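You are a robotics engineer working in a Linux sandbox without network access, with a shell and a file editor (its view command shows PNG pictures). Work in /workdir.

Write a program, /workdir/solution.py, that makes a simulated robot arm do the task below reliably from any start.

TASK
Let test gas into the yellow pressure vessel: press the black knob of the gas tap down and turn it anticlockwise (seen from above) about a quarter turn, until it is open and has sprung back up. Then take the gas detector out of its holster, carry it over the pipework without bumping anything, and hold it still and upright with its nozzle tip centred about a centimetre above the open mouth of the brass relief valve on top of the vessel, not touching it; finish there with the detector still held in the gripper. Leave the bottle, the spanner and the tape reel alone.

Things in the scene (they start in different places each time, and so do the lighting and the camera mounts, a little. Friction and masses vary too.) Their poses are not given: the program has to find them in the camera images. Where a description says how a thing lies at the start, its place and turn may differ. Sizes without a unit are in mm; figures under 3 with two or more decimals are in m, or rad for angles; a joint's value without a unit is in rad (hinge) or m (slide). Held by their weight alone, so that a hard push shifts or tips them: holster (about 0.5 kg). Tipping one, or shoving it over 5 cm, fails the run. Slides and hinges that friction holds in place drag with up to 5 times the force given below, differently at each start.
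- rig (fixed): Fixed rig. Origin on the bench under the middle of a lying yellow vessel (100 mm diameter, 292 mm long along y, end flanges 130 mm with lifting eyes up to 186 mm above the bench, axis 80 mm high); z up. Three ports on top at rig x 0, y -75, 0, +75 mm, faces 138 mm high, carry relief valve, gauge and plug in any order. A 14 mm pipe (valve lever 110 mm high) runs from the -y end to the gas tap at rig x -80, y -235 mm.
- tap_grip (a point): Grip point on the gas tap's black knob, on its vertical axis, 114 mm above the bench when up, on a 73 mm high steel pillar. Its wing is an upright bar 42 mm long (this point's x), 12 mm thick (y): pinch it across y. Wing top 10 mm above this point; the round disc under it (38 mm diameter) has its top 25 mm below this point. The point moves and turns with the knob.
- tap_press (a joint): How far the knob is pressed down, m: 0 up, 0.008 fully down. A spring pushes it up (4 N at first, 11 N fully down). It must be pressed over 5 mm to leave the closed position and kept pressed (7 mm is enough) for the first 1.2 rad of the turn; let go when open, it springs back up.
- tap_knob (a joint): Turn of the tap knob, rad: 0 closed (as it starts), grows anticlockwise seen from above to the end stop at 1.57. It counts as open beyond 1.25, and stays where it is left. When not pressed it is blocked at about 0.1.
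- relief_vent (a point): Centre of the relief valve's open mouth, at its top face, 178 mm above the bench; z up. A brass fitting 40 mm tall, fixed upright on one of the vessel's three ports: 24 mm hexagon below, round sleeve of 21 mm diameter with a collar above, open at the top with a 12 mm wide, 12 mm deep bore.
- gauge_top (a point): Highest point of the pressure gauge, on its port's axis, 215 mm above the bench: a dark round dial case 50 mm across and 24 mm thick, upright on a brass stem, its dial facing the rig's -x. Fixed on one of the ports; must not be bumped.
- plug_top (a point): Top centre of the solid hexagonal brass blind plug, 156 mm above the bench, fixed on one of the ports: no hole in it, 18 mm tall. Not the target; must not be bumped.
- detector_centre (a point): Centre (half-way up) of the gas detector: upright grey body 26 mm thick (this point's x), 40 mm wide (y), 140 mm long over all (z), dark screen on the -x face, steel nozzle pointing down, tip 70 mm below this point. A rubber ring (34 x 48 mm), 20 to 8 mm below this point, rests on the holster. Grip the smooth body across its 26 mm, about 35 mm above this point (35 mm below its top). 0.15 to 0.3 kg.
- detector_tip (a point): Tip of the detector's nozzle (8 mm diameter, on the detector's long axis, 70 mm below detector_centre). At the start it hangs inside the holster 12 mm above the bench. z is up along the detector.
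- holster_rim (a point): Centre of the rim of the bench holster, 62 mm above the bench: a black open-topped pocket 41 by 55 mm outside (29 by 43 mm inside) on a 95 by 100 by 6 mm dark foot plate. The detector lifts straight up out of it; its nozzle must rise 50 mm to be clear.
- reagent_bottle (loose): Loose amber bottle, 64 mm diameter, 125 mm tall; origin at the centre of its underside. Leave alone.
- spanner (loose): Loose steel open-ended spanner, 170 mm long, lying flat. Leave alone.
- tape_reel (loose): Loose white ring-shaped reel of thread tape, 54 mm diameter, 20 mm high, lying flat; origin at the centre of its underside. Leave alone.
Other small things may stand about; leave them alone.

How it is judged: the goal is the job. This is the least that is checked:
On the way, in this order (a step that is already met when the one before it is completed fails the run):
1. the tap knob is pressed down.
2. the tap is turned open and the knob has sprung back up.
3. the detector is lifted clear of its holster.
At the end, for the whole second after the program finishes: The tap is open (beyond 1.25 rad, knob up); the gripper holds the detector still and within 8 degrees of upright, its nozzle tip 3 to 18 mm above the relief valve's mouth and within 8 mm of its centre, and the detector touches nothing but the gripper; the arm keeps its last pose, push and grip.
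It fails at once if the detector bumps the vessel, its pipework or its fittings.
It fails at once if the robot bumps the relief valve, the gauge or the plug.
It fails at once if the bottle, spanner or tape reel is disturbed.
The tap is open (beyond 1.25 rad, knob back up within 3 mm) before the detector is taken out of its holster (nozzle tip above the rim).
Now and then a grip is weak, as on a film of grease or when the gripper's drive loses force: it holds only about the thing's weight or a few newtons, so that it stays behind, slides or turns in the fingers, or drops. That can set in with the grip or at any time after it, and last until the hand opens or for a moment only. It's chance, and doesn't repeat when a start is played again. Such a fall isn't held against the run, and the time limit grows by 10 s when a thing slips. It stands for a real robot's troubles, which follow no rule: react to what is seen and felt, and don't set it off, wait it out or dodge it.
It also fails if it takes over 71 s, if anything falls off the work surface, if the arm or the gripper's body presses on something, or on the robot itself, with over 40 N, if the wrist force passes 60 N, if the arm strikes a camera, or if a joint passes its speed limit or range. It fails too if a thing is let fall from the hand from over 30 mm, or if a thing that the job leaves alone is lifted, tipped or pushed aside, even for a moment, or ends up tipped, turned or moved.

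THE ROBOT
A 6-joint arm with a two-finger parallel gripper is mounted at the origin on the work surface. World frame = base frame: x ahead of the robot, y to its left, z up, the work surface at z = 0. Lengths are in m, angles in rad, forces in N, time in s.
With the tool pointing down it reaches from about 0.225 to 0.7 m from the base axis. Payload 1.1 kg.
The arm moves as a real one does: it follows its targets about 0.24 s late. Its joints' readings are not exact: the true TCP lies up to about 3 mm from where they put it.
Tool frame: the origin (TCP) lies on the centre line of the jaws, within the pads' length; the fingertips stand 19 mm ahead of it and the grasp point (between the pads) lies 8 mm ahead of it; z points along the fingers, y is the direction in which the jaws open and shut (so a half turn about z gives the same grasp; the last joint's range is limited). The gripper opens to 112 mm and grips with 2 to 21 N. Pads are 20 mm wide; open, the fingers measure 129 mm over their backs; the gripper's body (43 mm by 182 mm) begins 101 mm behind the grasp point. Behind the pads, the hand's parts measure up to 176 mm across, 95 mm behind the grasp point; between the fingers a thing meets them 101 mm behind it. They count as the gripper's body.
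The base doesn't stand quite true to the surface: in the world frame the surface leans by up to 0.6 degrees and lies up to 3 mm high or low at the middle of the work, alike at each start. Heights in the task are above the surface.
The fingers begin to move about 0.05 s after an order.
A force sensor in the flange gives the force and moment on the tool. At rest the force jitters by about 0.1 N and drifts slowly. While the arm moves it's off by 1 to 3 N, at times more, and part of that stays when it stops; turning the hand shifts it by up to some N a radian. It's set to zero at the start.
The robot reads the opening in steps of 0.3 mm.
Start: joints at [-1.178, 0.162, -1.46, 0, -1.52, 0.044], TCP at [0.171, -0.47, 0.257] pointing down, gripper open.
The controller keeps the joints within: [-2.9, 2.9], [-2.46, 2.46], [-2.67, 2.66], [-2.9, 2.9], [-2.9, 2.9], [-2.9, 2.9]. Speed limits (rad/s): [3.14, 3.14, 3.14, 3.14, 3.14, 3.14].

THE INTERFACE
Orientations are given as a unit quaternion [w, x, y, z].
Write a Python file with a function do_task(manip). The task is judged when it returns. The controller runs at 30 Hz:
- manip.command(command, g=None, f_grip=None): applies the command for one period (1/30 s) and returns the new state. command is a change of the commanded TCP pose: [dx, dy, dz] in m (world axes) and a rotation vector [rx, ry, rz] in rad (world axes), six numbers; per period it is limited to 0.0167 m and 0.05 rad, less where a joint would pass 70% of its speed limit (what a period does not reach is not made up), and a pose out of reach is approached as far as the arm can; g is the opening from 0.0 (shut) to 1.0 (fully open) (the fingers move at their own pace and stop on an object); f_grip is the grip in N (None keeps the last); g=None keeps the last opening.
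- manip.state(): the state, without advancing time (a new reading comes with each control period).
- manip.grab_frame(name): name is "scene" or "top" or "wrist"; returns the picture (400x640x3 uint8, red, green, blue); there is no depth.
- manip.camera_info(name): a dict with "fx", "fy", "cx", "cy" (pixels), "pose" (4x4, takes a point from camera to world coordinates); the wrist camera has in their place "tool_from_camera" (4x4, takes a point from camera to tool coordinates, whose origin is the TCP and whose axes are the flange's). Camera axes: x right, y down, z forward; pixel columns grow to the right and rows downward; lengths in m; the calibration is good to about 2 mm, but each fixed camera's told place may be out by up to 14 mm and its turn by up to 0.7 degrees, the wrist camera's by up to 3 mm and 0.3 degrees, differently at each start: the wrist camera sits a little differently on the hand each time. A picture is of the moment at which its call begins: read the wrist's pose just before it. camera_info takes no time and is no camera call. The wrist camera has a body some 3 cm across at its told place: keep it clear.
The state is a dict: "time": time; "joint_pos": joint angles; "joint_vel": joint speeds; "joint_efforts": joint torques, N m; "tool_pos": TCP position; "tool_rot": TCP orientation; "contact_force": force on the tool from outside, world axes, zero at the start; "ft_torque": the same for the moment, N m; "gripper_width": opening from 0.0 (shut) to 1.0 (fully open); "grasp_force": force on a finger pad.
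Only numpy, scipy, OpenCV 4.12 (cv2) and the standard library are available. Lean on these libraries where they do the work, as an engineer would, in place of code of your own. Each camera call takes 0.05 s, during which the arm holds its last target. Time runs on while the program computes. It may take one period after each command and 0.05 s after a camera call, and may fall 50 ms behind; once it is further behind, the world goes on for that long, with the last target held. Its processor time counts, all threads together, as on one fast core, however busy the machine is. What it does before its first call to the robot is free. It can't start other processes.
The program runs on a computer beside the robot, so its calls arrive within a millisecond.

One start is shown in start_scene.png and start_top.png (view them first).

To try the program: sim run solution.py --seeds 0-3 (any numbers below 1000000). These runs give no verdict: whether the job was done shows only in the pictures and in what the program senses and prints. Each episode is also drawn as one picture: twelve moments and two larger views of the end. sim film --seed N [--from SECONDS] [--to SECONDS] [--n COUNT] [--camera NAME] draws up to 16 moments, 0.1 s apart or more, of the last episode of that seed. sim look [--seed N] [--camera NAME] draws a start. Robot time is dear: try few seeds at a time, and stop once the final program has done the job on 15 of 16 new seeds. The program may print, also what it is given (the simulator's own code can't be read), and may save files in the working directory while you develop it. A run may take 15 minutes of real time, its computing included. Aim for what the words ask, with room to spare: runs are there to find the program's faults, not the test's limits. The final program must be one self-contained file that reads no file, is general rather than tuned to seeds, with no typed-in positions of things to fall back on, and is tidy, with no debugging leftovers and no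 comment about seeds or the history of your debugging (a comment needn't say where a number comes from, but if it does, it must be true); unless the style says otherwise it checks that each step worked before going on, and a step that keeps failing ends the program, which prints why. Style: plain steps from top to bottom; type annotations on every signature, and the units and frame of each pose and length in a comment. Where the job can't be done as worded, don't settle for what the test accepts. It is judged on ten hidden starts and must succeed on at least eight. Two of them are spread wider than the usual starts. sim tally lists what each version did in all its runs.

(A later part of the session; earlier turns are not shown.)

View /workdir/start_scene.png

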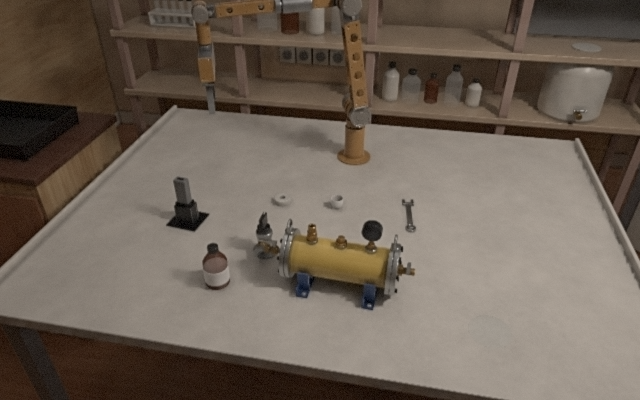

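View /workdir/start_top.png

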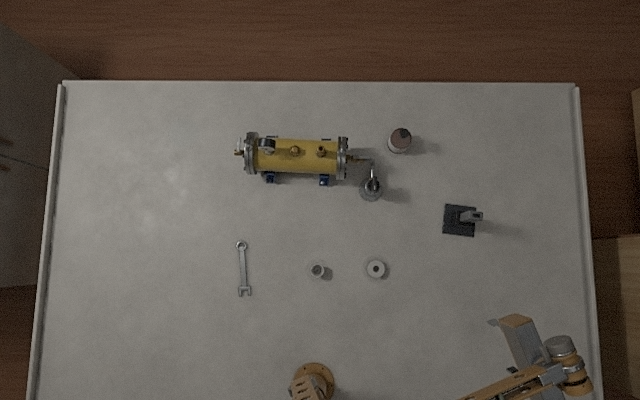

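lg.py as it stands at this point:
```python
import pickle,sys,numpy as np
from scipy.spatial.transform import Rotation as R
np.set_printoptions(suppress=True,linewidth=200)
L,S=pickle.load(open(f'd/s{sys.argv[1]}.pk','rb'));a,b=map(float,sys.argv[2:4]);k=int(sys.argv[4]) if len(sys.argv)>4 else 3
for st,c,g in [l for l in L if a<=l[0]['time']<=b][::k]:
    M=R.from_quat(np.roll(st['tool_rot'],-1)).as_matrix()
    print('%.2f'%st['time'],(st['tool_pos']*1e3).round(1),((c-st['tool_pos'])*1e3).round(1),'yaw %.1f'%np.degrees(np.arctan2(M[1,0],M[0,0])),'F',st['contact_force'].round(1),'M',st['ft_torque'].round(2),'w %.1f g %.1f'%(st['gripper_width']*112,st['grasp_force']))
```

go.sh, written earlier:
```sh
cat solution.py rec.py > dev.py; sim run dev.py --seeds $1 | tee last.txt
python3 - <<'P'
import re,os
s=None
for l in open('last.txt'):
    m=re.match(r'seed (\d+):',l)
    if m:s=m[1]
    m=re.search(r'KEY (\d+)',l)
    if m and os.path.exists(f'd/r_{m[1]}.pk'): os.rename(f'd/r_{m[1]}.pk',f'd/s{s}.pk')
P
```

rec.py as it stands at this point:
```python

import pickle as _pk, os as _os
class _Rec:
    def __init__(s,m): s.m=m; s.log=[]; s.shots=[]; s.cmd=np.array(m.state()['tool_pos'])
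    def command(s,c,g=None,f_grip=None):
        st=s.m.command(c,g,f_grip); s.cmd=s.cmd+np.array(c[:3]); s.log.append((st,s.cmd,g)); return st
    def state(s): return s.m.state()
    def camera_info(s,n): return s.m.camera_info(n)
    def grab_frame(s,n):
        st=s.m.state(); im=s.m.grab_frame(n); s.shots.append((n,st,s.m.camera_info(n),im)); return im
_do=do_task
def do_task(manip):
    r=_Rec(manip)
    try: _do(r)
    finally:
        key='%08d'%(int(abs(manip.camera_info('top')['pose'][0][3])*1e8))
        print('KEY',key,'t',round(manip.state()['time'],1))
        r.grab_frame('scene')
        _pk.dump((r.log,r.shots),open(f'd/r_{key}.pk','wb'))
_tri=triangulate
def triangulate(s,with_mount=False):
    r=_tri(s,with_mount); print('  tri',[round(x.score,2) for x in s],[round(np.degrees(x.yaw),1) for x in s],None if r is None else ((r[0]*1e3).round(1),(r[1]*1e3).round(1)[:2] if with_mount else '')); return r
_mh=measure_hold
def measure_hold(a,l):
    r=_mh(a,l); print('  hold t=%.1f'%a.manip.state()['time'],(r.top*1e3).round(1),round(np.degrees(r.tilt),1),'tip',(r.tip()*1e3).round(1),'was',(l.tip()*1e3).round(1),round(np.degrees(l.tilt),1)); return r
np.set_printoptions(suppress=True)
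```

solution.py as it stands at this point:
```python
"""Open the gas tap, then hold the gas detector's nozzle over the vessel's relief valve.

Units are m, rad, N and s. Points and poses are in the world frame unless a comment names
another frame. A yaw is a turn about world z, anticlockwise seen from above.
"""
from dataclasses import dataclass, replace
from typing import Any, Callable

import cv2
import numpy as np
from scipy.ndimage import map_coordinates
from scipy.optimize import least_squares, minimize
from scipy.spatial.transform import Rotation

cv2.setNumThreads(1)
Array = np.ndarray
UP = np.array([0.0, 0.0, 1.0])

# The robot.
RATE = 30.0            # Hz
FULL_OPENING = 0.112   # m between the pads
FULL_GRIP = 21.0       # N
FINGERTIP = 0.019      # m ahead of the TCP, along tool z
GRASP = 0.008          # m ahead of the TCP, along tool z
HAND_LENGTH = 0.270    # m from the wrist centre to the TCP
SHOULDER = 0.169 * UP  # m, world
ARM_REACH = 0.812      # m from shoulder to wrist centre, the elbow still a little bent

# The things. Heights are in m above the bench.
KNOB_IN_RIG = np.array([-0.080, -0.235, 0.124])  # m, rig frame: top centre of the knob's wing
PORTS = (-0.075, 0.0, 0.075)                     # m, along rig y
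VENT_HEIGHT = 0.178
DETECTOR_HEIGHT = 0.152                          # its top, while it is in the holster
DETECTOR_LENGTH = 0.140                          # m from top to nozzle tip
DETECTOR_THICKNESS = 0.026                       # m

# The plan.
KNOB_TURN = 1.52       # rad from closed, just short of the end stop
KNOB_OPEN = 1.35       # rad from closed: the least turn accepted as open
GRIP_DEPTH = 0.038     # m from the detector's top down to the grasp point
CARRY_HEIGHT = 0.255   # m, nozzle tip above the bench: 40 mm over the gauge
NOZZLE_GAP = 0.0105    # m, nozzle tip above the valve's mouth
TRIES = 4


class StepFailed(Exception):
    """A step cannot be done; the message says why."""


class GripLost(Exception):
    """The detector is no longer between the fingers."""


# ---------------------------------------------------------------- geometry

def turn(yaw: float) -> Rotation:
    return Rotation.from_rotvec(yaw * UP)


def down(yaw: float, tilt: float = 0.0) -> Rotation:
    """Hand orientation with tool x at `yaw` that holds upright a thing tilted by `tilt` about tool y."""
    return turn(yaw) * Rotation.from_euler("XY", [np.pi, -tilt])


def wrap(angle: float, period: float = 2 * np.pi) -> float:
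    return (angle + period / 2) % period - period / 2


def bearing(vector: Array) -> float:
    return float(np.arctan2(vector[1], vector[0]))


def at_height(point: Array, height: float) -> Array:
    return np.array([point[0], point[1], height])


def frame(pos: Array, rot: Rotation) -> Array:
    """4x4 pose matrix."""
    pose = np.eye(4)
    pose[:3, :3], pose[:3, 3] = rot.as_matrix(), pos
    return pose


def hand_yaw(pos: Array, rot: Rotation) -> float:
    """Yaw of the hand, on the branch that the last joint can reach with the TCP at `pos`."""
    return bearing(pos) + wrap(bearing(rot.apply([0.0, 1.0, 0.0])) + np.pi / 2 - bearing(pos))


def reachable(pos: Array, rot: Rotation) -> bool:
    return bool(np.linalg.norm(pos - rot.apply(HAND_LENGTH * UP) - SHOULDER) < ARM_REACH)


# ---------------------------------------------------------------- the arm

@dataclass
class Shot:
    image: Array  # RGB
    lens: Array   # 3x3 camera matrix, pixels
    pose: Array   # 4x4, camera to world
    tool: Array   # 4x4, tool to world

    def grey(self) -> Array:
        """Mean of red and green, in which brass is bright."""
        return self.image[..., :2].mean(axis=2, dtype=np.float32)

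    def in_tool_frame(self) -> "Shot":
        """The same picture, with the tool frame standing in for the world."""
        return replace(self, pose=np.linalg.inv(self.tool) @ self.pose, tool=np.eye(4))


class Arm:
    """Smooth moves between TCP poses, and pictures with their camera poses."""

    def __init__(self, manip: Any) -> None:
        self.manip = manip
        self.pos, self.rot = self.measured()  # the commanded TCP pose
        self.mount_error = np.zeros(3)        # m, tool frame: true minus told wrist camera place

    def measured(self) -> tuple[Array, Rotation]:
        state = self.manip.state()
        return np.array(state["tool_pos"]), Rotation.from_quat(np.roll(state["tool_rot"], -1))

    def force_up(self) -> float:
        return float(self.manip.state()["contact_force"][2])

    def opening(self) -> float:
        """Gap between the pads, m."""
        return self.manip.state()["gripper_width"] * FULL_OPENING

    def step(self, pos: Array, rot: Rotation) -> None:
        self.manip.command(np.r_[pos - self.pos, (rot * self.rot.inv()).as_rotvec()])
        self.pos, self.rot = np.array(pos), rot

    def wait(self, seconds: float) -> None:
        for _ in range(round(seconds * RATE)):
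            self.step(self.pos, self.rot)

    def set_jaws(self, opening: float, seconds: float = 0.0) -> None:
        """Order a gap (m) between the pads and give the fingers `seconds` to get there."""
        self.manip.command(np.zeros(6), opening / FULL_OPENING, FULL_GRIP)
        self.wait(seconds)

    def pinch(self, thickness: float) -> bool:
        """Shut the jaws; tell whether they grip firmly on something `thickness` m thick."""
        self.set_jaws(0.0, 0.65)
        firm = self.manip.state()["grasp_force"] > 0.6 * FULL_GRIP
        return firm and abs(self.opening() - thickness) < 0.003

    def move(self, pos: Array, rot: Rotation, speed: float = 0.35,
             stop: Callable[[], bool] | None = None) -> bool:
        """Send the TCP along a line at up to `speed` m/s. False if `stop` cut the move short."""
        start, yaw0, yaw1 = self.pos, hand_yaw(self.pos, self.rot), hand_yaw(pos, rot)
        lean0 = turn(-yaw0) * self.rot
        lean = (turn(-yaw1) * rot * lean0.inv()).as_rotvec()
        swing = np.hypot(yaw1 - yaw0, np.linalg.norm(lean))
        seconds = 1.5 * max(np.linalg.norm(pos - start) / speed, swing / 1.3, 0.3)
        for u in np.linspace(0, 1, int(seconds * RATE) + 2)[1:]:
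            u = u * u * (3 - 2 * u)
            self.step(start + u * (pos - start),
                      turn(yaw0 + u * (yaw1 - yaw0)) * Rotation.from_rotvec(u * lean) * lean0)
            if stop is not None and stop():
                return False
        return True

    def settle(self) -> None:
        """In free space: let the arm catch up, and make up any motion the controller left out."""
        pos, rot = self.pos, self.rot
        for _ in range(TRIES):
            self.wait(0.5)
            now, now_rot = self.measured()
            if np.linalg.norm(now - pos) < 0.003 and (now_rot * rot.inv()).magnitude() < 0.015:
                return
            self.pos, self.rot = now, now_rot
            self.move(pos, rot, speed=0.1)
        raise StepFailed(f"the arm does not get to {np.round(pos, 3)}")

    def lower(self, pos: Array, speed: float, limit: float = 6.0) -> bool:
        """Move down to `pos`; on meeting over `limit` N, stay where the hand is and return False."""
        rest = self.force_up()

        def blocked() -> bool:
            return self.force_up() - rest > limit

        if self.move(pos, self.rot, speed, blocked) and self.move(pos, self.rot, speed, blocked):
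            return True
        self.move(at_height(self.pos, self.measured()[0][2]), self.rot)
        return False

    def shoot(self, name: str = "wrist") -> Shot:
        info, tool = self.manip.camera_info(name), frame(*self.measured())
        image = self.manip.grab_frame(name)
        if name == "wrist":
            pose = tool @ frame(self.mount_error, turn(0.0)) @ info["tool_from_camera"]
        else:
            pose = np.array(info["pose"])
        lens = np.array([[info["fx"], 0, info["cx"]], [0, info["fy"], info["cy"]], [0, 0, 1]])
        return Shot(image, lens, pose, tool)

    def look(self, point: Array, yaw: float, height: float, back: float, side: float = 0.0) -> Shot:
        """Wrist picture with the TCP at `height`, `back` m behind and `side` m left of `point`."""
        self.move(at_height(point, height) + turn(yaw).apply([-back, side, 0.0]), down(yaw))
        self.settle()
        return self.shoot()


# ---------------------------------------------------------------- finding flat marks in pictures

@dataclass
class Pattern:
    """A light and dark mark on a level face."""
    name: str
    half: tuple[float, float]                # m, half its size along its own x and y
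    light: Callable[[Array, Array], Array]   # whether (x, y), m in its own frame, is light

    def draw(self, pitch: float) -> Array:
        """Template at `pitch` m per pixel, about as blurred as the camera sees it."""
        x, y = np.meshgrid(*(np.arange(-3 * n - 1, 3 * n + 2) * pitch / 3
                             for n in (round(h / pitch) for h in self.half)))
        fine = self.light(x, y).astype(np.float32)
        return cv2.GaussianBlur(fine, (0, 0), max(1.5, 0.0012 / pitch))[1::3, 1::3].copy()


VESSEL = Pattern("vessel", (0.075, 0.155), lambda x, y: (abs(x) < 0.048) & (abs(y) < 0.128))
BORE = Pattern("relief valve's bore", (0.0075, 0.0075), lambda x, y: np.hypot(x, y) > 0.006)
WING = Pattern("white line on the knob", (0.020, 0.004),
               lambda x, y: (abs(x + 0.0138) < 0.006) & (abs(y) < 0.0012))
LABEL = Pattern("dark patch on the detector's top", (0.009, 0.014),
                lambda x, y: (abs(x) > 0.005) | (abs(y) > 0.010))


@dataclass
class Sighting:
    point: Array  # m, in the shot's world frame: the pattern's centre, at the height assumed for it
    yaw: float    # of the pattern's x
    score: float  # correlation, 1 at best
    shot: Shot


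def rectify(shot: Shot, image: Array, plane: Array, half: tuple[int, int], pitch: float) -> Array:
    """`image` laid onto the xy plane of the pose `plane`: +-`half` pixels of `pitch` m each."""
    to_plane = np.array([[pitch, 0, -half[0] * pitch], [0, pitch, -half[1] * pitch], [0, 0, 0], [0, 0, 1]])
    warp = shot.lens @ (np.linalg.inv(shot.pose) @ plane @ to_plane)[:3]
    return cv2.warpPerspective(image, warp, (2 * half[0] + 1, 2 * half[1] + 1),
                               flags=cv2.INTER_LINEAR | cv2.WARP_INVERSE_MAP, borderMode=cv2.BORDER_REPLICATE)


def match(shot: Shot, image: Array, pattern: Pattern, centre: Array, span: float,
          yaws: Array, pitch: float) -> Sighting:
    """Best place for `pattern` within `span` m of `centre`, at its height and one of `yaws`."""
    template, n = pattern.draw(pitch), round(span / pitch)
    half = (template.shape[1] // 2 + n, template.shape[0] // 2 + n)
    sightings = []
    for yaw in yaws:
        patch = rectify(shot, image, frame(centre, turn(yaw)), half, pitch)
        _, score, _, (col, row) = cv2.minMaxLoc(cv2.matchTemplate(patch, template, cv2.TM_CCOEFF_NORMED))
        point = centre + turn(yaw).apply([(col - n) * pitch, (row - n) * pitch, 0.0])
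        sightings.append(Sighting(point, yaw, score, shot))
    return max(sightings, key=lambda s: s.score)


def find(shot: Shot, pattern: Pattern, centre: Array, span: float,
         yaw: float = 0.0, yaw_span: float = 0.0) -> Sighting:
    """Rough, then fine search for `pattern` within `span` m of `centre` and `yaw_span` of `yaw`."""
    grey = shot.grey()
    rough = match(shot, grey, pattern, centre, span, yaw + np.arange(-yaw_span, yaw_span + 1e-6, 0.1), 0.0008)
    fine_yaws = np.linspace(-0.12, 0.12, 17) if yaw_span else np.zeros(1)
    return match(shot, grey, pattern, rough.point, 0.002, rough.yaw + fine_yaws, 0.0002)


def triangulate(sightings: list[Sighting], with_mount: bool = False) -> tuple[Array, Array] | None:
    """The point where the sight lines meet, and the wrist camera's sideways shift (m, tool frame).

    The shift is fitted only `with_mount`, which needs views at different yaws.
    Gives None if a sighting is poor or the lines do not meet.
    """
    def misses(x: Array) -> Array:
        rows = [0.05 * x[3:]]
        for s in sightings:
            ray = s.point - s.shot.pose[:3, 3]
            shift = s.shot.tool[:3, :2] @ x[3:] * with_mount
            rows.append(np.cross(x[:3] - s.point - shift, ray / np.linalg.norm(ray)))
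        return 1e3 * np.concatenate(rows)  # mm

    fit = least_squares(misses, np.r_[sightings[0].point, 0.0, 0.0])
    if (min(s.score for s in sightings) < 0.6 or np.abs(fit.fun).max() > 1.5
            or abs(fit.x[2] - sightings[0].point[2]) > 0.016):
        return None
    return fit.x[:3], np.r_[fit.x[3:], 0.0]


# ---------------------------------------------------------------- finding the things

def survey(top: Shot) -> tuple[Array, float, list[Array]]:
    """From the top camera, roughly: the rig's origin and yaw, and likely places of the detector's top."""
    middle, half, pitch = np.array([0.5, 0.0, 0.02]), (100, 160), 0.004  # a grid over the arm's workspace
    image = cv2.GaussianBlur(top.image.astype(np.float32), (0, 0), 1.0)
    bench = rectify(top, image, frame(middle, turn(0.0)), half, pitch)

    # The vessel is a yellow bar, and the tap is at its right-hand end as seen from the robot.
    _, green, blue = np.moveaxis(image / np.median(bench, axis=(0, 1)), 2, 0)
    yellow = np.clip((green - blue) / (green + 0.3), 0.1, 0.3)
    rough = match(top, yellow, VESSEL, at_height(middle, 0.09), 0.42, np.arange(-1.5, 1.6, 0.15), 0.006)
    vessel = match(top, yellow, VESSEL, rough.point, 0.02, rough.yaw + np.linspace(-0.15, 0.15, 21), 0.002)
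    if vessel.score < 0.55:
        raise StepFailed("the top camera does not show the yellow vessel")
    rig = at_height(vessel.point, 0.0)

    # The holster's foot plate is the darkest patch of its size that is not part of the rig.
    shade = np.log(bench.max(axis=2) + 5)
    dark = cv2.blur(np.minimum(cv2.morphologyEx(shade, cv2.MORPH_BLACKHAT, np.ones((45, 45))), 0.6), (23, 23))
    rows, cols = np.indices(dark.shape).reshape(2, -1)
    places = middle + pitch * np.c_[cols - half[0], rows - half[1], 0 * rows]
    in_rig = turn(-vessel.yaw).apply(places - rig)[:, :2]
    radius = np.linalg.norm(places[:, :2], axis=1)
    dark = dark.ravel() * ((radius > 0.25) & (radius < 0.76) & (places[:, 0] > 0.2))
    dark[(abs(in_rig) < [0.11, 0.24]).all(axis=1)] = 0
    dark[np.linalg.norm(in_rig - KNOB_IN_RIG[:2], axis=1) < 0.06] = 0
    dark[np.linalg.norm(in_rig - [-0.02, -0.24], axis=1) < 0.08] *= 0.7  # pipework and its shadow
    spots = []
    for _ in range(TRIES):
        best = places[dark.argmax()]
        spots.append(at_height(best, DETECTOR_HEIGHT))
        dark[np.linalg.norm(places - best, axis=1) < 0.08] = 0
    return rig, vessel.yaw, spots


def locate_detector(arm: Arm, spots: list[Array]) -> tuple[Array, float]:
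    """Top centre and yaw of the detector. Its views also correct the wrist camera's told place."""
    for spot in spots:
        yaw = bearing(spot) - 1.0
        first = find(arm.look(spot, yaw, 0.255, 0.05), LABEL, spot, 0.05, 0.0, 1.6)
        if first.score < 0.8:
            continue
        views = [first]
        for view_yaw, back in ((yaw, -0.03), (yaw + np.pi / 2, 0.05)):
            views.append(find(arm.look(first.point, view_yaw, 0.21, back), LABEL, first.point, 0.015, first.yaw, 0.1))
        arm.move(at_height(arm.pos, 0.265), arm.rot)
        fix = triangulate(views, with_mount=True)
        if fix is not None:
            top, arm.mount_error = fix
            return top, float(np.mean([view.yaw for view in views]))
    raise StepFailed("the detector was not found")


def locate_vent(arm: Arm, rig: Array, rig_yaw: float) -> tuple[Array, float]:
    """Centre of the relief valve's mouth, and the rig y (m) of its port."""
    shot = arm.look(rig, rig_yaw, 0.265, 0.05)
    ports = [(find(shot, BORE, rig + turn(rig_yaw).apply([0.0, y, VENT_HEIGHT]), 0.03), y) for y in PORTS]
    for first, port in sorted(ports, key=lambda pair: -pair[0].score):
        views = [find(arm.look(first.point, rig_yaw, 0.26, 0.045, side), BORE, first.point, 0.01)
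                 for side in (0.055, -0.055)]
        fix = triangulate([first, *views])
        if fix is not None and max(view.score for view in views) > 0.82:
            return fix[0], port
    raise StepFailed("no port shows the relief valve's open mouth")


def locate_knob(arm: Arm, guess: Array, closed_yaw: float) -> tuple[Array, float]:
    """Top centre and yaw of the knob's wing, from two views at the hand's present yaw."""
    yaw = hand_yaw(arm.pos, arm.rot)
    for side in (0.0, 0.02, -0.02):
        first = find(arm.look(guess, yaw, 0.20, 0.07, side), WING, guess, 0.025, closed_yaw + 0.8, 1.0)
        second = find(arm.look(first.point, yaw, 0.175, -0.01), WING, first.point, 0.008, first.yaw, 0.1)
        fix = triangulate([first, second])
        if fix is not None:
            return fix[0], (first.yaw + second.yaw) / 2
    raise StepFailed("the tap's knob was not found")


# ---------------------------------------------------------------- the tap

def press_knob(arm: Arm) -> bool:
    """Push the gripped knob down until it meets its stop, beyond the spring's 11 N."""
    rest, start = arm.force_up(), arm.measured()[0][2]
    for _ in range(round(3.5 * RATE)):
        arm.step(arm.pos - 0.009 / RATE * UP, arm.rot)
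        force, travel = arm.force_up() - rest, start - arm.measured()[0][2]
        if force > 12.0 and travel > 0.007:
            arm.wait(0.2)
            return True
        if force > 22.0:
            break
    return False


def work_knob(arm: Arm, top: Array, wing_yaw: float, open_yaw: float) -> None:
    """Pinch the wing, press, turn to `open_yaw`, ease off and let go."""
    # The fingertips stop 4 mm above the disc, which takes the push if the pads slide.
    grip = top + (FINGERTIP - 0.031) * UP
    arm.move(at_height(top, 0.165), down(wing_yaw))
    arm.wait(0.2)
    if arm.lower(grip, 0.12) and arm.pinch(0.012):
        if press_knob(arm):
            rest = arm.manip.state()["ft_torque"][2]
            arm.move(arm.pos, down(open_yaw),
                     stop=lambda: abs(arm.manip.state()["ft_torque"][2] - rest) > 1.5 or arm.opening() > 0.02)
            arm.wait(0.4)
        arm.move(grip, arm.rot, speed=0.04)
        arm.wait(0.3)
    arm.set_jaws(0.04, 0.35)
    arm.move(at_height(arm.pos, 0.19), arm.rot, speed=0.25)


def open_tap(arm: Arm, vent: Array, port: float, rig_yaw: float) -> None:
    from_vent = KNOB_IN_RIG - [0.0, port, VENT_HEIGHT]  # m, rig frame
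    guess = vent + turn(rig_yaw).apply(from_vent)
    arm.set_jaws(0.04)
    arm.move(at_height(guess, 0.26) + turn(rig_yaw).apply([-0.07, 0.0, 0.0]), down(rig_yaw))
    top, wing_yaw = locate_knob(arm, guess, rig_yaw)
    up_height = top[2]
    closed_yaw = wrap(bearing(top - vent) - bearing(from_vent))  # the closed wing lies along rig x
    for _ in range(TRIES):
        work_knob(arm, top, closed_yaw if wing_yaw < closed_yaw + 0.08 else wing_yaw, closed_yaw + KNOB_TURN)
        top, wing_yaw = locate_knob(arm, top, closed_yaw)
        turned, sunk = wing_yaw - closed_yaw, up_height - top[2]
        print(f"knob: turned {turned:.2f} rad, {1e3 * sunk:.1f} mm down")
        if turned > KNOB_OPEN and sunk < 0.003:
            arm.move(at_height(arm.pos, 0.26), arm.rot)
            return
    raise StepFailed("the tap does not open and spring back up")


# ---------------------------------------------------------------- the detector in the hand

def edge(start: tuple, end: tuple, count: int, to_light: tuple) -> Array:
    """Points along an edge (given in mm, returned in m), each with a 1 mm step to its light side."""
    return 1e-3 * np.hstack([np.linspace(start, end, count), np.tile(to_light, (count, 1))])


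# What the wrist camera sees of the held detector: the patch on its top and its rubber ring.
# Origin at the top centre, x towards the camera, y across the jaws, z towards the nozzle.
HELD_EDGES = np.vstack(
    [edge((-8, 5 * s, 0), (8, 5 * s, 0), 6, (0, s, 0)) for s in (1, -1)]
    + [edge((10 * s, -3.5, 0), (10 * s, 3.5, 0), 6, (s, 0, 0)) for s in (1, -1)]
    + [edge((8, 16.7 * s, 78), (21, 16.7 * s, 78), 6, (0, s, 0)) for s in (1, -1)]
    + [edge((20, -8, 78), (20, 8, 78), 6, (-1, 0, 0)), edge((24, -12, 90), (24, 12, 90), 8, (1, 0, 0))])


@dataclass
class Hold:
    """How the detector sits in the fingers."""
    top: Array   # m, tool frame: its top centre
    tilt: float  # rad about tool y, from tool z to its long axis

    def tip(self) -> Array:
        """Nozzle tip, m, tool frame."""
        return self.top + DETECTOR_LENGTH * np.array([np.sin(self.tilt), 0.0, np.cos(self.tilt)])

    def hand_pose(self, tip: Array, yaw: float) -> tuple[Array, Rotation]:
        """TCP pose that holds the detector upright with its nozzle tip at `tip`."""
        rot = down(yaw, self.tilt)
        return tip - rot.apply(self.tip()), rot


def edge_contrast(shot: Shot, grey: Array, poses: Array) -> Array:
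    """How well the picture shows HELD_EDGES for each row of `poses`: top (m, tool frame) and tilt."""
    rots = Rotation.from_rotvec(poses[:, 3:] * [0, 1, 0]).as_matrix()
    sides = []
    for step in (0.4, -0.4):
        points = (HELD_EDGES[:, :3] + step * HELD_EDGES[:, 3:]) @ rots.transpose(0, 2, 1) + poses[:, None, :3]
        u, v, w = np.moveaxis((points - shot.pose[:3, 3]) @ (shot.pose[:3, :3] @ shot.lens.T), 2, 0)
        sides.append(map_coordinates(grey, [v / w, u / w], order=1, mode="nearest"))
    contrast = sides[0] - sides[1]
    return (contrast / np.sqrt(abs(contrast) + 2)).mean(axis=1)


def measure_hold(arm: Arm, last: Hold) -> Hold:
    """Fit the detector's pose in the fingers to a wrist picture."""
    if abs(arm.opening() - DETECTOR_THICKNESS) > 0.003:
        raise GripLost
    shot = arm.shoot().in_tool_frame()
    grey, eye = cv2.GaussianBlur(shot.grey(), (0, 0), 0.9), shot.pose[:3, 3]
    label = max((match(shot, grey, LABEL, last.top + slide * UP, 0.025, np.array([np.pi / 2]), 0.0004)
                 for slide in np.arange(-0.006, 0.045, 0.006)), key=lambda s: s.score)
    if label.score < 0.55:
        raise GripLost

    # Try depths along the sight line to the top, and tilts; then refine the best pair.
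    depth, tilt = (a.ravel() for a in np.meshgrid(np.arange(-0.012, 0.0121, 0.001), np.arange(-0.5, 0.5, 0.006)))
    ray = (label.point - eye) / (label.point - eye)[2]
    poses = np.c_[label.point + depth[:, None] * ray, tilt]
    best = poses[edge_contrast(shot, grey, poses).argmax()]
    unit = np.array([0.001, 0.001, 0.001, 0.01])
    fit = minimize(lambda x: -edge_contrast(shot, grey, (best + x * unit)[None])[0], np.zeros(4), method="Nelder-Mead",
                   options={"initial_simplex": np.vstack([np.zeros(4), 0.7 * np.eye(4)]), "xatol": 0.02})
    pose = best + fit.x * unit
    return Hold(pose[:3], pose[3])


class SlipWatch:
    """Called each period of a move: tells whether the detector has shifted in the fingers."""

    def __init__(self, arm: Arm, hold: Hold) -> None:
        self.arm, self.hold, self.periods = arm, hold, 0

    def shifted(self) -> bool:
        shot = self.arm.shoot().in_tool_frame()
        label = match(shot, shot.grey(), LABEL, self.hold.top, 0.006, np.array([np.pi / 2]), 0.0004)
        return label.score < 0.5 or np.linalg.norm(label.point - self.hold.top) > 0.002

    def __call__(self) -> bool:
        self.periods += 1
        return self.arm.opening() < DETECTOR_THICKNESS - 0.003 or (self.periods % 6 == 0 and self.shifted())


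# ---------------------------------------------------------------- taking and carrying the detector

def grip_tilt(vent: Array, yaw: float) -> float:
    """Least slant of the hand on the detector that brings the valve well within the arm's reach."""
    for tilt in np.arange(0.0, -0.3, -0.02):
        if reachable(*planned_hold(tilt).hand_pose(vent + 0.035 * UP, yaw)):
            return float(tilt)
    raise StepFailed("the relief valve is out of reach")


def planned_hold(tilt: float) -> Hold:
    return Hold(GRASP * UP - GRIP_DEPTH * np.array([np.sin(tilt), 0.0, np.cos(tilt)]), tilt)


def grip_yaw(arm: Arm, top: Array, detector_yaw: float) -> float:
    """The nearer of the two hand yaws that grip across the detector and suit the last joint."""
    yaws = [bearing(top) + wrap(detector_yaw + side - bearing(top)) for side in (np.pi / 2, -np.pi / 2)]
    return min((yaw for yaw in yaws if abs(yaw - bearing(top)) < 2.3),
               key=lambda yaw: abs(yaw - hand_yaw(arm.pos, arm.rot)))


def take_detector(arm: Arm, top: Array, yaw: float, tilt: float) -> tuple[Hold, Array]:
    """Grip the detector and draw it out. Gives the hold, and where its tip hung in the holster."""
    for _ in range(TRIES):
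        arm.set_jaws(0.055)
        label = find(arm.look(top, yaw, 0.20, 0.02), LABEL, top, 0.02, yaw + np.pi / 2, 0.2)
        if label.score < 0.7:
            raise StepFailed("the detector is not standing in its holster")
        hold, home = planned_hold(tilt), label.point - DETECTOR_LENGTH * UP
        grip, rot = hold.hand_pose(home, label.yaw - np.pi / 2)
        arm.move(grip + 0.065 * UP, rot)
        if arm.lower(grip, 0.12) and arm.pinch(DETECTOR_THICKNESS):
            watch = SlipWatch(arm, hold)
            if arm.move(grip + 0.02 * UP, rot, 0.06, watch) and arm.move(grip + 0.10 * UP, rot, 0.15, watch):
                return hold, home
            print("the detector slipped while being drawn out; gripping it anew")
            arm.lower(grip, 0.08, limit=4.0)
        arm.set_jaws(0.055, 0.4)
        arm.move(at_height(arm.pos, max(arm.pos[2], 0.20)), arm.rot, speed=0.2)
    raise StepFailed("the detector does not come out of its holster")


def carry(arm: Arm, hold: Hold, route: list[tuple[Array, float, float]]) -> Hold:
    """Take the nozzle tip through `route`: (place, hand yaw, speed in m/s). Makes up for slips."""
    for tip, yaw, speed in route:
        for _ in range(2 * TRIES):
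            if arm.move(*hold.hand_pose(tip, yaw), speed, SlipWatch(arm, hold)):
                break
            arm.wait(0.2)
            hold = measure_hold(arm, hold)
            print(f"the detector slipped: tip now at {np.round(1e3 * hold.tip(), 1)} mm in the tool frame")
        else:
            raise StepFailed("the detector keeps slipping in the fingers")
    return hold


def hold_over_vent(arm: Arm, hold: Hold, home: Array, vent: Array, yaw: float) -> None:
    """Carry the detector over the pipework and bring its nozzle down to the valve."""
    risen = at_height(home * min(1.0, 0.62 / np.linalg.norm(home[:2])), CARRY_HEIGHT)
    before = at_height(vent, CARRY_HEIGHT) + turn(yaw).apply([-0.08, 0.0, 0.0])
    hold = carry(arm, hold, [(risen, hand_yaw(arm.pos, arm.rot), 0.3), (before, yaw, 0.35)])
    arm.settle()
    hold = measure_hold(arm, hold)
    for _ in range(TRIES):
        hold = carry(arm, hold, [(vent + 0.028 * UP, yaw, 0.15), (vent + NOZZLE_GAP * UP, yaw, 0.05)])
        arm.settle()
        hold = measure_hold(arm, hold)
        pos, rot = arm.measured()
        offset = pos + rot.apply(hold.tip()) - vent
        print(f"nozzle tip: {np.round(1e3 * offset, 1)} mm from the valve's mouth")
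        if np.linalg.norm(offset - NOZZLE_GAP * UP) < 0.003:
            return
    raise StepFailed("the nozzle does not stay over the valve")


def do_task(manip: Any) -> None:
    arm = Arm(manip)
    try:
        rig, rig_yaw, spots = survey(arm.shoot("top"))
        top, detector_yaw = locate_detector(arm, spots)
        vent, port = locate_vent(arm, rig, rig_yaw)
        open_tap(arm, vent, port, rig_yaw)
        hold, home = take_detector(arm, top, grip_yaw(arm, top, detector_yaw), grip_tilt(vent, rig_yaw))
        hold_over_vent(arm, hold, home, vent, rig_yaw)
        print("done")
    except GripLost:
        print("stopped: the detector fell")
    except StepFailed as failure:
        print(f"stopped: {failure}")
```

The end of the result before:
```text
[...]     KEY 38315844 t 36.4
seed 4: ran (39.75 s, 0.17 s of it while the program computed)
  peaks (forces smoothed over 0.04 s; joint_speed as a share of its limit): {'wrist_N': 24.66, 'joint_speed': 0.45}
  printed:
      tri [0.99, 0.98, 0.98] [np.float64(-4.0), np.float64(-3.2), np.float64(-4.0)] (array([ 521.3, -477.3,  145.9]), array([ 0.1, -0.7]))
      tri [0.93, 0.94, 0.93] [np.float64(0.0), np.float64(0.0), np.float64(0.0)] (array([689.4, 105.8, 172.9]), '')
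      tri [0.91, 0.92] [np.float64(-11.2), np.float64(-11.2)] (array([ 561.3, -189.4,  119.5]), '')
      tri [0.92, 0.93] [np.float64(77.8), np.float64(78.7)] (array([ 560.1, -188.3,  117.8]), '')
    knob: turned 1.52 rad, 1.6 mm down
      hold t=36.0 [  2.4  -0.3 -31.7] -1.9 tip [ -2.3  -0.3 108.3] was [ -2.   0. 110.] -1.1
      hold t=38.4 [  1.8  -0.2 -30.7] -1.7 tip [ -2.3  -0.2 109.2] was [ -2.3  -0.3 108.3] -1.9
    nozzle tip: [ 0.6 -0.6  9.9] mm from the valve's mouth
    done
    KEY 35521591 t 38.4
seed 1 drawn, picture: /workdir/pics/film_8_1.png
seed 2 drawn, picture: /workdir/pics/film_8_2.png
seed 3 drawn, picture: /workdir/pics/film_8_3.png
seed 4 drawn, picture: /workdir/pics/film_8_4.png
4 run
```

```bash
cd /workdir; cat > cal.py <<'E'
import solution as S, pickle, numpy as np, cv2
from solution import *
np.set_printoptions(suppress=True,precision=2,linewidth=200)
ME={0:(2.5,-1.5),1:(1.7,1.4),2:(2.7,-1.5),3:(.7,-.7),4:(.1,-.7)}
E0=S.HELD_EDGES.copy(); groups=np.split(np.arange(len(E0)),[6,12,18,24,30,36,42])
for s in ME:
    L,Sh=pickle.load(open(f'd/s{s}.pk','rb')); W=[x for x in Sh if x[0]=='wrist']; out=[]
    for n,st,ci,im in W[-28::3]:
        K=np.array([[ci['fx'],0,ci['cx']],[0,ci['fy'],ci['cy']],[0,0,1]]);M=np.array(ci['tool_from_camera']);M[:2,3]+=np.array(ME[s])*1e-3
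        sh=Shot(im,K,M,np.eye(4));g=cv2.GaussianBlur(sh.grey(),(0,0),.9);h=planned_hold(-.02*(s==4));r=[]
        for gi in groups:
            o=np.arange(-2,2,.05);v=[]
            for k in o:
                e=E0[gi].copy();e[:,:3]+=k*e[:,3:];S.HELD_EDGES=e;v.append(edge_contrast(sh,g,np.r_[h.top,h.tilt][None])[0])
            r.append(o[np.argmax(v)])
        out.append(r)
    m=np.median(out,0);print(s,m,'half-size excess',(m[0]+m[1])/2,(m[2]+m[3])/2,(m[4]+m[5])/2)
E
python3 cal.py
cat > fin.py <<'E'
import pickle,sys,cv2,numpy as np
from scipy.spatial.transform import Rotation as R
ims=[]
for s in sys.argv[1:]:
    L,S=pickle.load(open(f'd/s{s}.pk','rb'));n,st,ci,im=S[-1];P=np.array(ci['pose'])
    p=st['tool_pos']+[0,0,-.10];c=(p-P[:3,3])@P[:3,:3];u,v=int(ci['fx']*c[0]/c[2]+ci['cx']),int(ci['fy']*c[1]/c[2]+ci['cy'])
    b=cv2.resize(cv2.convertScaleAbs(im[v-45:v+30,u-28:u+28,::-1],alpha=1.5),None,fx=7,fy=7,interpolation=cv2.INTER_CUBIC)
    cv2.putText(b,s+' %.1fmm/px'%(1e3*c[2]/ci['fx']),(5,20),0,.6,(0,0,255),2);ims.append(b)
while len(ims)%4:ims.append(ims[0]*0)
cv2.imwrite('m.png',np.vstack([np.hstack(ims[i:i+4]) for i in range(0,len(ims),4)]))
E
python3 fin.py 1 2 3 4; python3 lg.py 1 14 23 6
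```

View /workdir/m.png

```text
0 [-0.22  0.45  1.05 -0.2  -0.45  0.   -1.1   0.2 ] half-size excess 0.11250000000000177 0.42500000000000204 -0.22499999999999842
1 [ 0.15  0.08  0.9  -0.15 -0.8   0.53 -0.8  -0.32] half-size excess 0.11250000000000193 0.3750000000000021 -0.1374999999999983
2 [-0.67  0.73  0.9  -0.05 -0.65  0.4  -1.3  -1.6 ] half-size excess 0.025000000000001854 0.42500000000000215 -0.12499999999999833
3 [ 0.38 -0.15  0.6   0.43 -0.82  0.55 -0.8  -0.3 ] half-size excess 0.11250000000000182 0.5125000000000022 -0.13749999999999823
4 [ 0.18 -0.02  0.93  0.   -0.8   0.6  -0.95  0.05] half-size excess 0.0750000000000019 0.4625000000000023 -0.09999999999999831
14.03 [537.2 -63.9 189.4] [ 46.9  13.5 -13.1] yaw 14.4 F [ 0.4  5.6 -0.3] M [ 0.04 -0.01  0.09] w 39.9 g 0.0
14.22 [573.1 -54.8 178.6] [15.7  5.4 -3.6] yaw 14.6 F [1.1 6.  1.2] M [ 0.03 -0.05  0.1 ] w 39.9 g 0.0
14.43 [585.2 -50.7 175.3] [ 3.6  1.3 -0.3] yaw 14.7 F [ 1.2  6.1 -0.2] M [ 0.02 -0.02  0.11] w 39.9 g 0.0
14.68 [588.7 -49.6 175.3] [-0.1  0.2 -0.5] yaw 14.7 F [ 1.1  6.3 -0.2] M [ 0.03 -0.    0.11] w 39.9 g 0.0
14.88 [588.4 -49.5 175.2] [-4.5 -1.  -5.2] yaw 14.8 F [1.1 6.3 0.3] M [ 0.04 -0.    0.1 ] w 39.9 g 0.0
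15.07 [586.1 -49.6 169.6] [-7.  -2.  -4.4] yaw 15.4 F [1.7 6.2 0.5] M [ 0.05 -0.03  0.11] w 39.9 g 0.0
15.28 [580.4 -50.6 166.2] [-1.4 -1.  -1.2] yaw 15.8 F [ 1.4  6.8 -0.3] M [ 0.04 -0.03  0.1 ] w 39.9 g 0.0
15.47 [579.7 -51.4 165. ] [-0.6 -0.2 -7.7] yaw 15.9 F [1.5 6.1 0.5] M [ 0.04 -0.01  0.1 ] w 39.9 g 0.0
15.68 [579.8 -51.7 158.4] [ -0.8   0.1 -22.3] yaw 15.9 F [0.8 6.6 0.8] M [ 0.03 -0.    0.1 ] w 39.9 g 0.0
15.88 [579.7 -51.7 139.7] [ -0.6   0.1 -23.5] yaw 15.9 F [0.9 6.  0.4] M [ 0.03 -0.01  0.11] w 39.9 g 0.0
16.07 [579.3 -51.7 121.1] [ -0.3   0.1 -10. ] yaw 15.9 F [ 0.9  5.7 -0.3] M [ 0.03 -0.03  0.11] w 39.9 g 0.0
16.27 [579.4 -51.7 113.7] [-0.4  0.1 -2.6] yaw 15.9 F [1.2 6.7 0.3] M [ 0.04 -0.01  0.12] w 39.9 g 0.0
16.48 [579.6 -51.7 111.9] [-0.5  0.1 -0.9] yaw 15.9 F [1.  6.3 0.3] M [ 0.04 -0.    0.1 ] w 39.9 g 0.0
16.68 [579.5 -51.7 111.5] [-0.5  0.1 -0.4] yaw 15.9 F [0.9 6.3 0.4] M [ 0.03 -0.02  0.1 ] w 25.3 g 0.0
16.88 [579.4 -51.2 111.4] [-0.3 -0.4 -0.3] yaw 15.6 F [0.5 7.2 1.1] M [0.27 0.14 0.04] w 12.1 g 20.9
17.07 [579.3 -51.2 111.4] [-0.3 -0.4 -0.3] yaw 15.6 F [0.5 7.7 1.3] M [0.48 0.13 0.04] w 12.1 g 20.9
17.27 [579.3 -51.2 111.4] [-0.3 -0.4 -1.2] yaw 15.6 F [0.3 8.1 1.6] M [0.46 0.13 0.04] w 12.1 g 20.9
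17.48 [579.4 -51.2 111.2] [-0.3 -0.4 -2.9] yaw 15.8 F [-0.4  8.5  3.5] M [ 0.55  0.34 -0.01] w 12.1 g 20.9
17.68 [579.4 -51.2 109.7] [-0.4 -0.4 -3.1] yaw 15.8 F [-1.3  8.8  4.6] M [ 0.65  0.5  -0.04] w 12.1 g 20.9
17.88 [579.4 -51.2 108.1] [-0.4 -0.4 -3.3] yaw 15.9 F [-1.6  9.2  6.3] M [ 0.7   0.64 -0.04] w 12.1 g 20.9
18.07 [579.4 -51.2 106.9] [-0.4 -0.4 -3.9] yaw 15.9 F [-2.2  9.5  7.5] M [ 0.71  0.77 -0.04] w 12.1 g 20.9
18.27 [579.4 -51.2 105.7] [-0.4 -0.4 -4.5] yaw 15.9 F [-2.5  9.1  8.4] M [ 0.75  0.88 -0.06] w 12.1 g 20.9
18.48 [579.4 -51.2 104.5] [-0.4 -0.4 -5.1] yaw 15.9 F [-3.4  9.2  9.7] M [ 0.77  1.   -0.05] w 12.1 g 20.9
18.68 [579.4 -51.2 103.3] [-0.4 -0.4 -5.8] yaw 15.9 F [-3.6  9.2 10.3] M [ 0.8   1.12 -0.05] w 12.1 g 20.9
18.88 [579.4 -51.2 103.2] [-0.4 -0.4 -7.4] yaw 15.9 F [-5.2  9.6 13.7] M [ 0.9   1.46 -0.05] w 12.1 g 20.9
19.07 [579.4 -51.2 103.1] [-0.4 -0.4 -7.3] yaw 15.9 F [-6.2  9.7 16. ] M [ 0.92  1.71 -0.02] w 12.1 g 20.9
19.27 [579.5 -51.2 103.1] [-0.4 -0.4 -7.3] yaw 16.2 F [-6.4  9.8 16.6] M [ 0.96  1.79 -0.11] w 12.1 g 21.0
19.48 [579.4 -51.1 103.1] [-0.4 -0.5 -7.3] yaw 19.4 F [-7.2 10.5 17. ] M [ 1.04  1.85 -0.13] w 12.1 g 21.0
19.68 [579.4 -50.9 103.1] [-0.4 -0.7 -7.3] yaw 26.9 F [-8.7 11.1 18.1] M [ 1.15  1.91 -0.14] w 12.1 g 21.0
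19.88 [579.2 -50.6 103.1] [-0.2 -1.  -7.3] yaw 38.0 F [-8.7 12.7 18.3] M [ 1.24  2.05 -0.12] w 12.1 g 21.0
20.07 [579.  -50.4 103.1] [ 0.1 -1.3 -7.3] yaw 51.4 F [-11.9  13.4  20. ] M [ 1.32  2.3  -0.12] w 12.1 g 21.0
20.27 [578.6 -50.1 103. ] [ 0.4 -1.5 -7.3] yaw 65.7 F [-13.2  14.6  20.8] M [ 1.33  2.55 -0.12] w 12.1 g 21.1
20.48 [578.3 -50.  103. ] [ 0.8 -1.6 -7.3] yaw 79.3 F [-15.1  13.4  20.9] M [ 1.33  2.77 -0.14] w 12.1 g 21.0
20.68 [577.9 -49.9 103. ] [ 1.1 -1.7 -7.3] yaw 90.8 F [-17.   13.2  21.9] M [ 1.28  2.87 -0.13] w 12.1 g 21.0
20.88 [577.7 -49.9 103. ] [ 1.3 -1.7 -7.3] yaw 98.6 F [-18.2  12.1  21.2] M [ 1.24  2.93 -0.16] w 12.1 g 21.0
21.07 [577.6 -49.9 103. ] [ 1.4 -1.7 -7.3] yaw 101.9 F [-18.2  12.3  21.9] M [ 1.22  2.98 -0.13] w 12.1 g 21.0
21.27 [577.6 -49.9 103. ] [ 1.5 -1.7 -7.1] yaw 102.8 F [-17.8  12.7  21.7] M [ 1.21  2.96 -0.14] w 12.1 g 21.0
21.48 [577.5 -49.9 103.1] [ 1.5 -1.7 -2.1] yaw 103.0 F [-16.8  12.5  20.1] M [ 1.17  2.72 -0.16] w 12.1 g 21.0
21.68 [577.4 -49.9 103.2] [ 1.6 -1.7  5. ] yaw 103.0 F [-11.9  11.6  12.8] M [ 1.04  1.6  -0.13] w 12.1 g 20.9
21.88 [577.4 -49.9 105.3] [ 1.7 -1.7  5.8] yaw 103.0 F [-9.1 11.   8.2] M [ 0.91  0.94 -0.14] w 12.1 g 20.9
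22.07 [577.4 -49.9 107.1] [ 1.6 -1.7  4. ] yaw 103.0 F [-8.2 11.   6.3] M [ 0.91  0.71 -0.13] w 12.1 g 20.9
22.27 [578.1 -51.9 107.3] [0.9 0.3 3.8] yaw 103.5 F [-4.4  7.3  0.8] M [0.03 0.02 0.08] w 18.4 g 0.0
22.48 [577.3 -53.3 107.6] [1.7 1.7 3.5] yaw 103.1 F [-4.9  7.9  0.2] M [0.02 0.06 0.09] w 38.8 g 0.0
22.68 [578.1 -53.4 110.5] [ 0.9  1.8 21.1] yaw 103.0 F [-4.6  7.6 -0.4] M [0.03 0.03 0.09] w 39.9 g 0.0
22.88 [579.1 -52.6 133.1] [-0.1  1.  43.1] yaw 103.0 F [-4.8  7.9 -0.3] M [0.04 0.01 0.1 ] w 39.9 g 0.0
```

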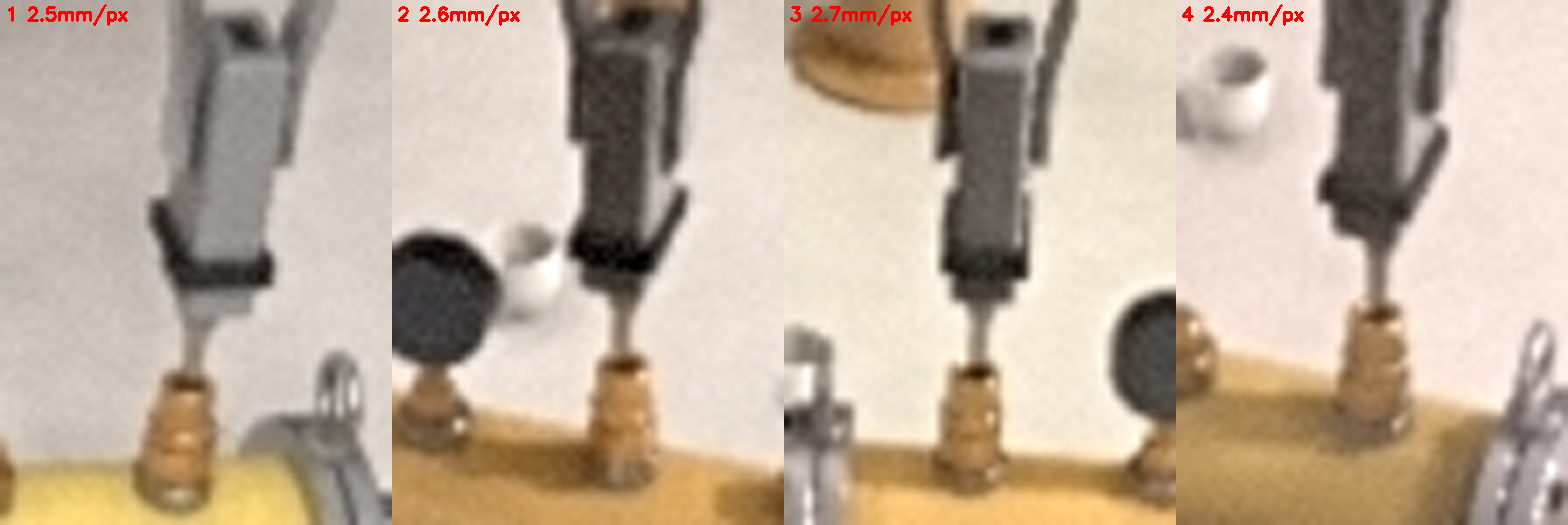

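```bash
cd /workdir; python3 - <<'E'
s=open('solution.py').read()
s=s.replace("edge((-8, 5 * s, 0), (8, 5 * s, 0)","edge((-8, 5.1 * s, 0), (8, 5.1 * s, 0)").replace("edge((10 * s, -3.5, 0), (10 * s, 3.5, 0)","edge((10.4 * s, -3.5, 0), (10.4 * s, 3.5, 0)").replace("16.7 * s","16.55 * s").replace("edge((20, -8, 78), (20, 8, 78)","edge((20.6, -8, 78), (20.6, 8, 78)")
s=s.replace("(abs(x) > 0.005) | (abs(y) > 0.010))","(abs(x) > 0.0051) | (abs(y) > 0.0104))").replace("sunk < 0.003","sunk < 0.004")
open('solution.py','w').write(s)
r=open('rec.py').read().replace("[round(np.degrees(x.yaw),1) for x in s]","np.degrees([x.yaw for x in s]).round(1)")
open('rec.py','w').write(r)
E
cat > gap.py <<'E'
import pickle,sys,cv2,numpy as np
from solution import *
for s in sys.argv[1:]:
    L,S=pickle.load(open(f'd/s{s}.pk','rb'));n,st,ci,im=S[-1]
    sh=Shot(im,np.array([[ci['fx'],0,ci['cx']],[0,ci['fy'],ci['cy']],[0,0,1]]),np.array(ci['pose']),np.eye(4))
    R=Rotation.from_quat(np.roll(st['tool_rot'],-1));top=st['tool_pos']+R.apply([0,0,-.03]);yaw=hand_yaw(top,R)
    g=im[...,0].astype('f')
    def m(p,c,span,yaw):
        t=cv2.GaussianBlur(p.draw(.0005),(0,0),4);n=int(span/.0005);pa=rectify(sh,g,frame(c,turn(yaw)),(t.shape[1]//2+n,t.shape[0]//2+n),.0005)
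        _,sc,_,(a,b)=cv2.minMaxLoc(cv2.matchTemplate(pa,t,cv2.TM_CCOEFF_NORMED));return c+turn(yaw).apply([(a-n)*.0005,(b-n)*.0005,0]),sc
    a,sa=m(Pattern('',(.011,.018),LABEL.light),top,.04,yaw+np.pi/2)
    b,sb=m(Pattern('',(.009,.009),BORE.light),a-.1505*UP,.012,0)
    e=sh.pose[:3,3];d=(b-e)[:2];L=np.linalg.norm(d);d/=L;off=(a-b)[:2]
    z=e[2]+(b[2]-e[2])*((a-e)[:2]@d)/L
    print(s,'gap %.1f side %.1f'%(1e3*(a[2]-z-.14),1e3*(off[0]*d[1]-off[1]*d[0])),'%.2f %.2f'%(sa,sb))
E
python3 gap.py 0 1 2 3 4; bash go.sh 5-10 | grep -v tri; python3 gap.py 5 6 7 8 9 10
```

```text
0 gap 8.7 side -2.0 0.74 0.76
1 gap 3.6 side -0.6 0.91 0.87
2 gap 4.8 side -1.4 0.84 0.88
3 gap 6.0 side 0.4 0.84 0.86
4 gap 9.4 side -1.2 0.70 0.83
seed 5: ran (44.68 s, 0.2 s of it while the program computed)
  peaks (forces smoothed over 0.04 s; joint_speed as a share of its limit): {'wrist_N': 26.15, 'joint_speed': 0.51}
  printed:
    knob: turned 1.52 rad, 1.0 mm down
    the detector slipped while being drawn out; gripping it anew
      hold t=40.9 [  0.2  -0.4 -30.2] -0.2 tip [ -0.2  -0.4 109.8] was [  0.   0. 110.] 0.0
      hold t=43.2 [  0.3  -0.4 -30.4] -0.0 tip [  0.2  -0.4 109.6] was [ -0.2  -0.4 109.8] -0.2
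    nozzle tip: [ 0.8 -0.5 10.5] mm from the valve's mouth
    done
    KEY 36655419 t 43.2
seed 6: ran (39.08 s, 0.2 s of it while the program computed)
  peaks (forces smoothed over 0.04 s; joint_speed as a share of its limit): {'wrist_N': 25.29, 'joint_speed': 0.4}
  printed:
    knob: turned 1.51 rad, 2.6 mm down
      hold t=35.2 [ -0.5  -0.  -30.3] -0.9 tip [ -2.6  -0.  109.7] was [  0.   0. 110.] 0.0
      hold t=37.6 [ -0.5  -0.  -30.3] -0.8 tip [ -2.4  -0.  109.7] was [ -2.6  -0.  109.7] -0.9
    nozzle tip: [ 0.7 -0.4 10.9] mm from the valve's mouth
    done
    KEY 39024127 t 37.6
seed 7: ran (36.99 s, 0.26 s of it while the program computed)
  peaks (forces smoothed over 0.04 s; joint_speed as a share of its limit): {'wrist_N': 24.76, 'joint_speed': 0.45}
  printed:
    knob: turned 1.51 rad, 1.1 mm down
      hold t=33.2 [  2.4  -0.5 -29. ] -1.9 tip [ -2.3  -0.5 111. ] was [  0.   0. 110.] 0.0
      hold t=35.6 [  3.7  -0.5 -28.4] -2.8 tip [ -3.3  -0.5 111.4] was [ -2.3  -0.5 111. ] -1.9
    nozzle tip: [-0.5 -0.3 10.3] mm from the valve's mouth
    done
    KEY 34720450 t 35.6
seed 8: ran (40.92 s, 0.27 s of it while the program computed)
  peaks (forces smoothed over 0.04 s; joint_speed as a share of its limit): {'wrist_N': 26.75, 'joint_speed': 0.4}
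  printed:
    knob: turned 1.50 rad, 0.5 mm down
      hold t=36.0 [  3.3  -0.4 -34.7] -2.5 tip [ -2.9  -0.4 105.1] was [  0.   0. 110.] 0.0
    the detector slipped: tip now at [ -2.9  -0.4 105.1] mm in the tool frame
      hold t=37.1 [ -0.   -0.6 -30.9] -0.9 tip [ -2.3  -0.6 109.1] was [ -2.9  -0.4 105.1] -2.5
      hold t=39.5 [  0.   -0.6 -30.9] -0.8 tip [ -2.   -0.6 109.1] was [ -2.3  -0.6 109.1] -0.9
    nozzle tip: [ 0.8 -0.3  9.9] mm from the valve's mouth
    done
    KEY 38846807 t 39.5
seed 9: ran (39.7 s, 0.07 s of it while the program computed)
  peaks (forces smoothed over 0.04 s; joint_speed as a share of its limit): {'wrist_N': 26.25, 'joint_speed': 0.4}
  printed:
    knob: turned 1.53 rad, 2.6 mm down
      hold t=36.0 [  0.8  -0.2 -31.8] -0.4 tip [ -0.2  -0.2 108.1] was [  0.   0. 110.] 0.0
      hold t=38.4 [  1.4  -0.2 -32.6] -0.6 tip [ -0.   -0.2 107.4] was [ -0.2  -0.2 108.1] -0.4
    nozzle tip: [ 0.7 -0.3 10.5] mm from the valve's mouth
    done
    KEY 37216691 t 38.4
seed 10: ran (40.22 s, 0.22 s of it while the program computed)
  peaks (forces smoothed over 0.04 s; joint_speed as a share of its limit): {'wrist_N': 25.92, 'joint_speed': 0.41}
  printed:
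    knob: turned 1.51 rad, 1.1 mm down
      hold t=36.0 [  2.4  -0.2 -30.8] -2.8 tip [ -4.4  -0.2 109. ] was [  0.   0. 110.] 0.0
      hold t=37.1 [ -0.7  -0.2 -30.2] -0.6 tip [ -2.2  -0.2 109.8] was [ -4.4  -0.2 109. ] -2.8
    the detector slipped: tip now at [ -2.2  -0.2 109.8] mm in the tool frame
      hold t=38.8 [ -0.8  -0.2 -30.2] -0.6 tip [ -2.2  -0.2 109.8] was [ -2.2  -0.2 109.8] -0.6
    nozzle tip: [ 0.5 -0.4 10.7] mm from the valve's mouth
    done
    KEY 39417241 t 38.8
seed 5 drawn, picture: /workdir/pics/film_14_5.png
seed 6 drawn, picture: /workdir/pics/film_14_6.png
seed 7 drawn, picture: /workdir/pics/film_14_7.png
seed 8 drawn, picture: /workdir/pics/film_14_8.png
seed 9 drawn, picture: /workdir/pics/film_14_9.png
seed 10 drawn, picture: /workdir/pics/film_14_10.png
6 run
5 gap 10.4 side 1.5 0.89 0.88
6 gap 9.8 side -0.7 0.64 0.86
7 gap 11.1 side -1.9 0.66 0.82
8 gap 4.5 side 2.0 0.69 0.84
9 gap 7.2 side 0.2 0.90 0.90
10 gap 7.6 side -2.0 0.72 0.86
```

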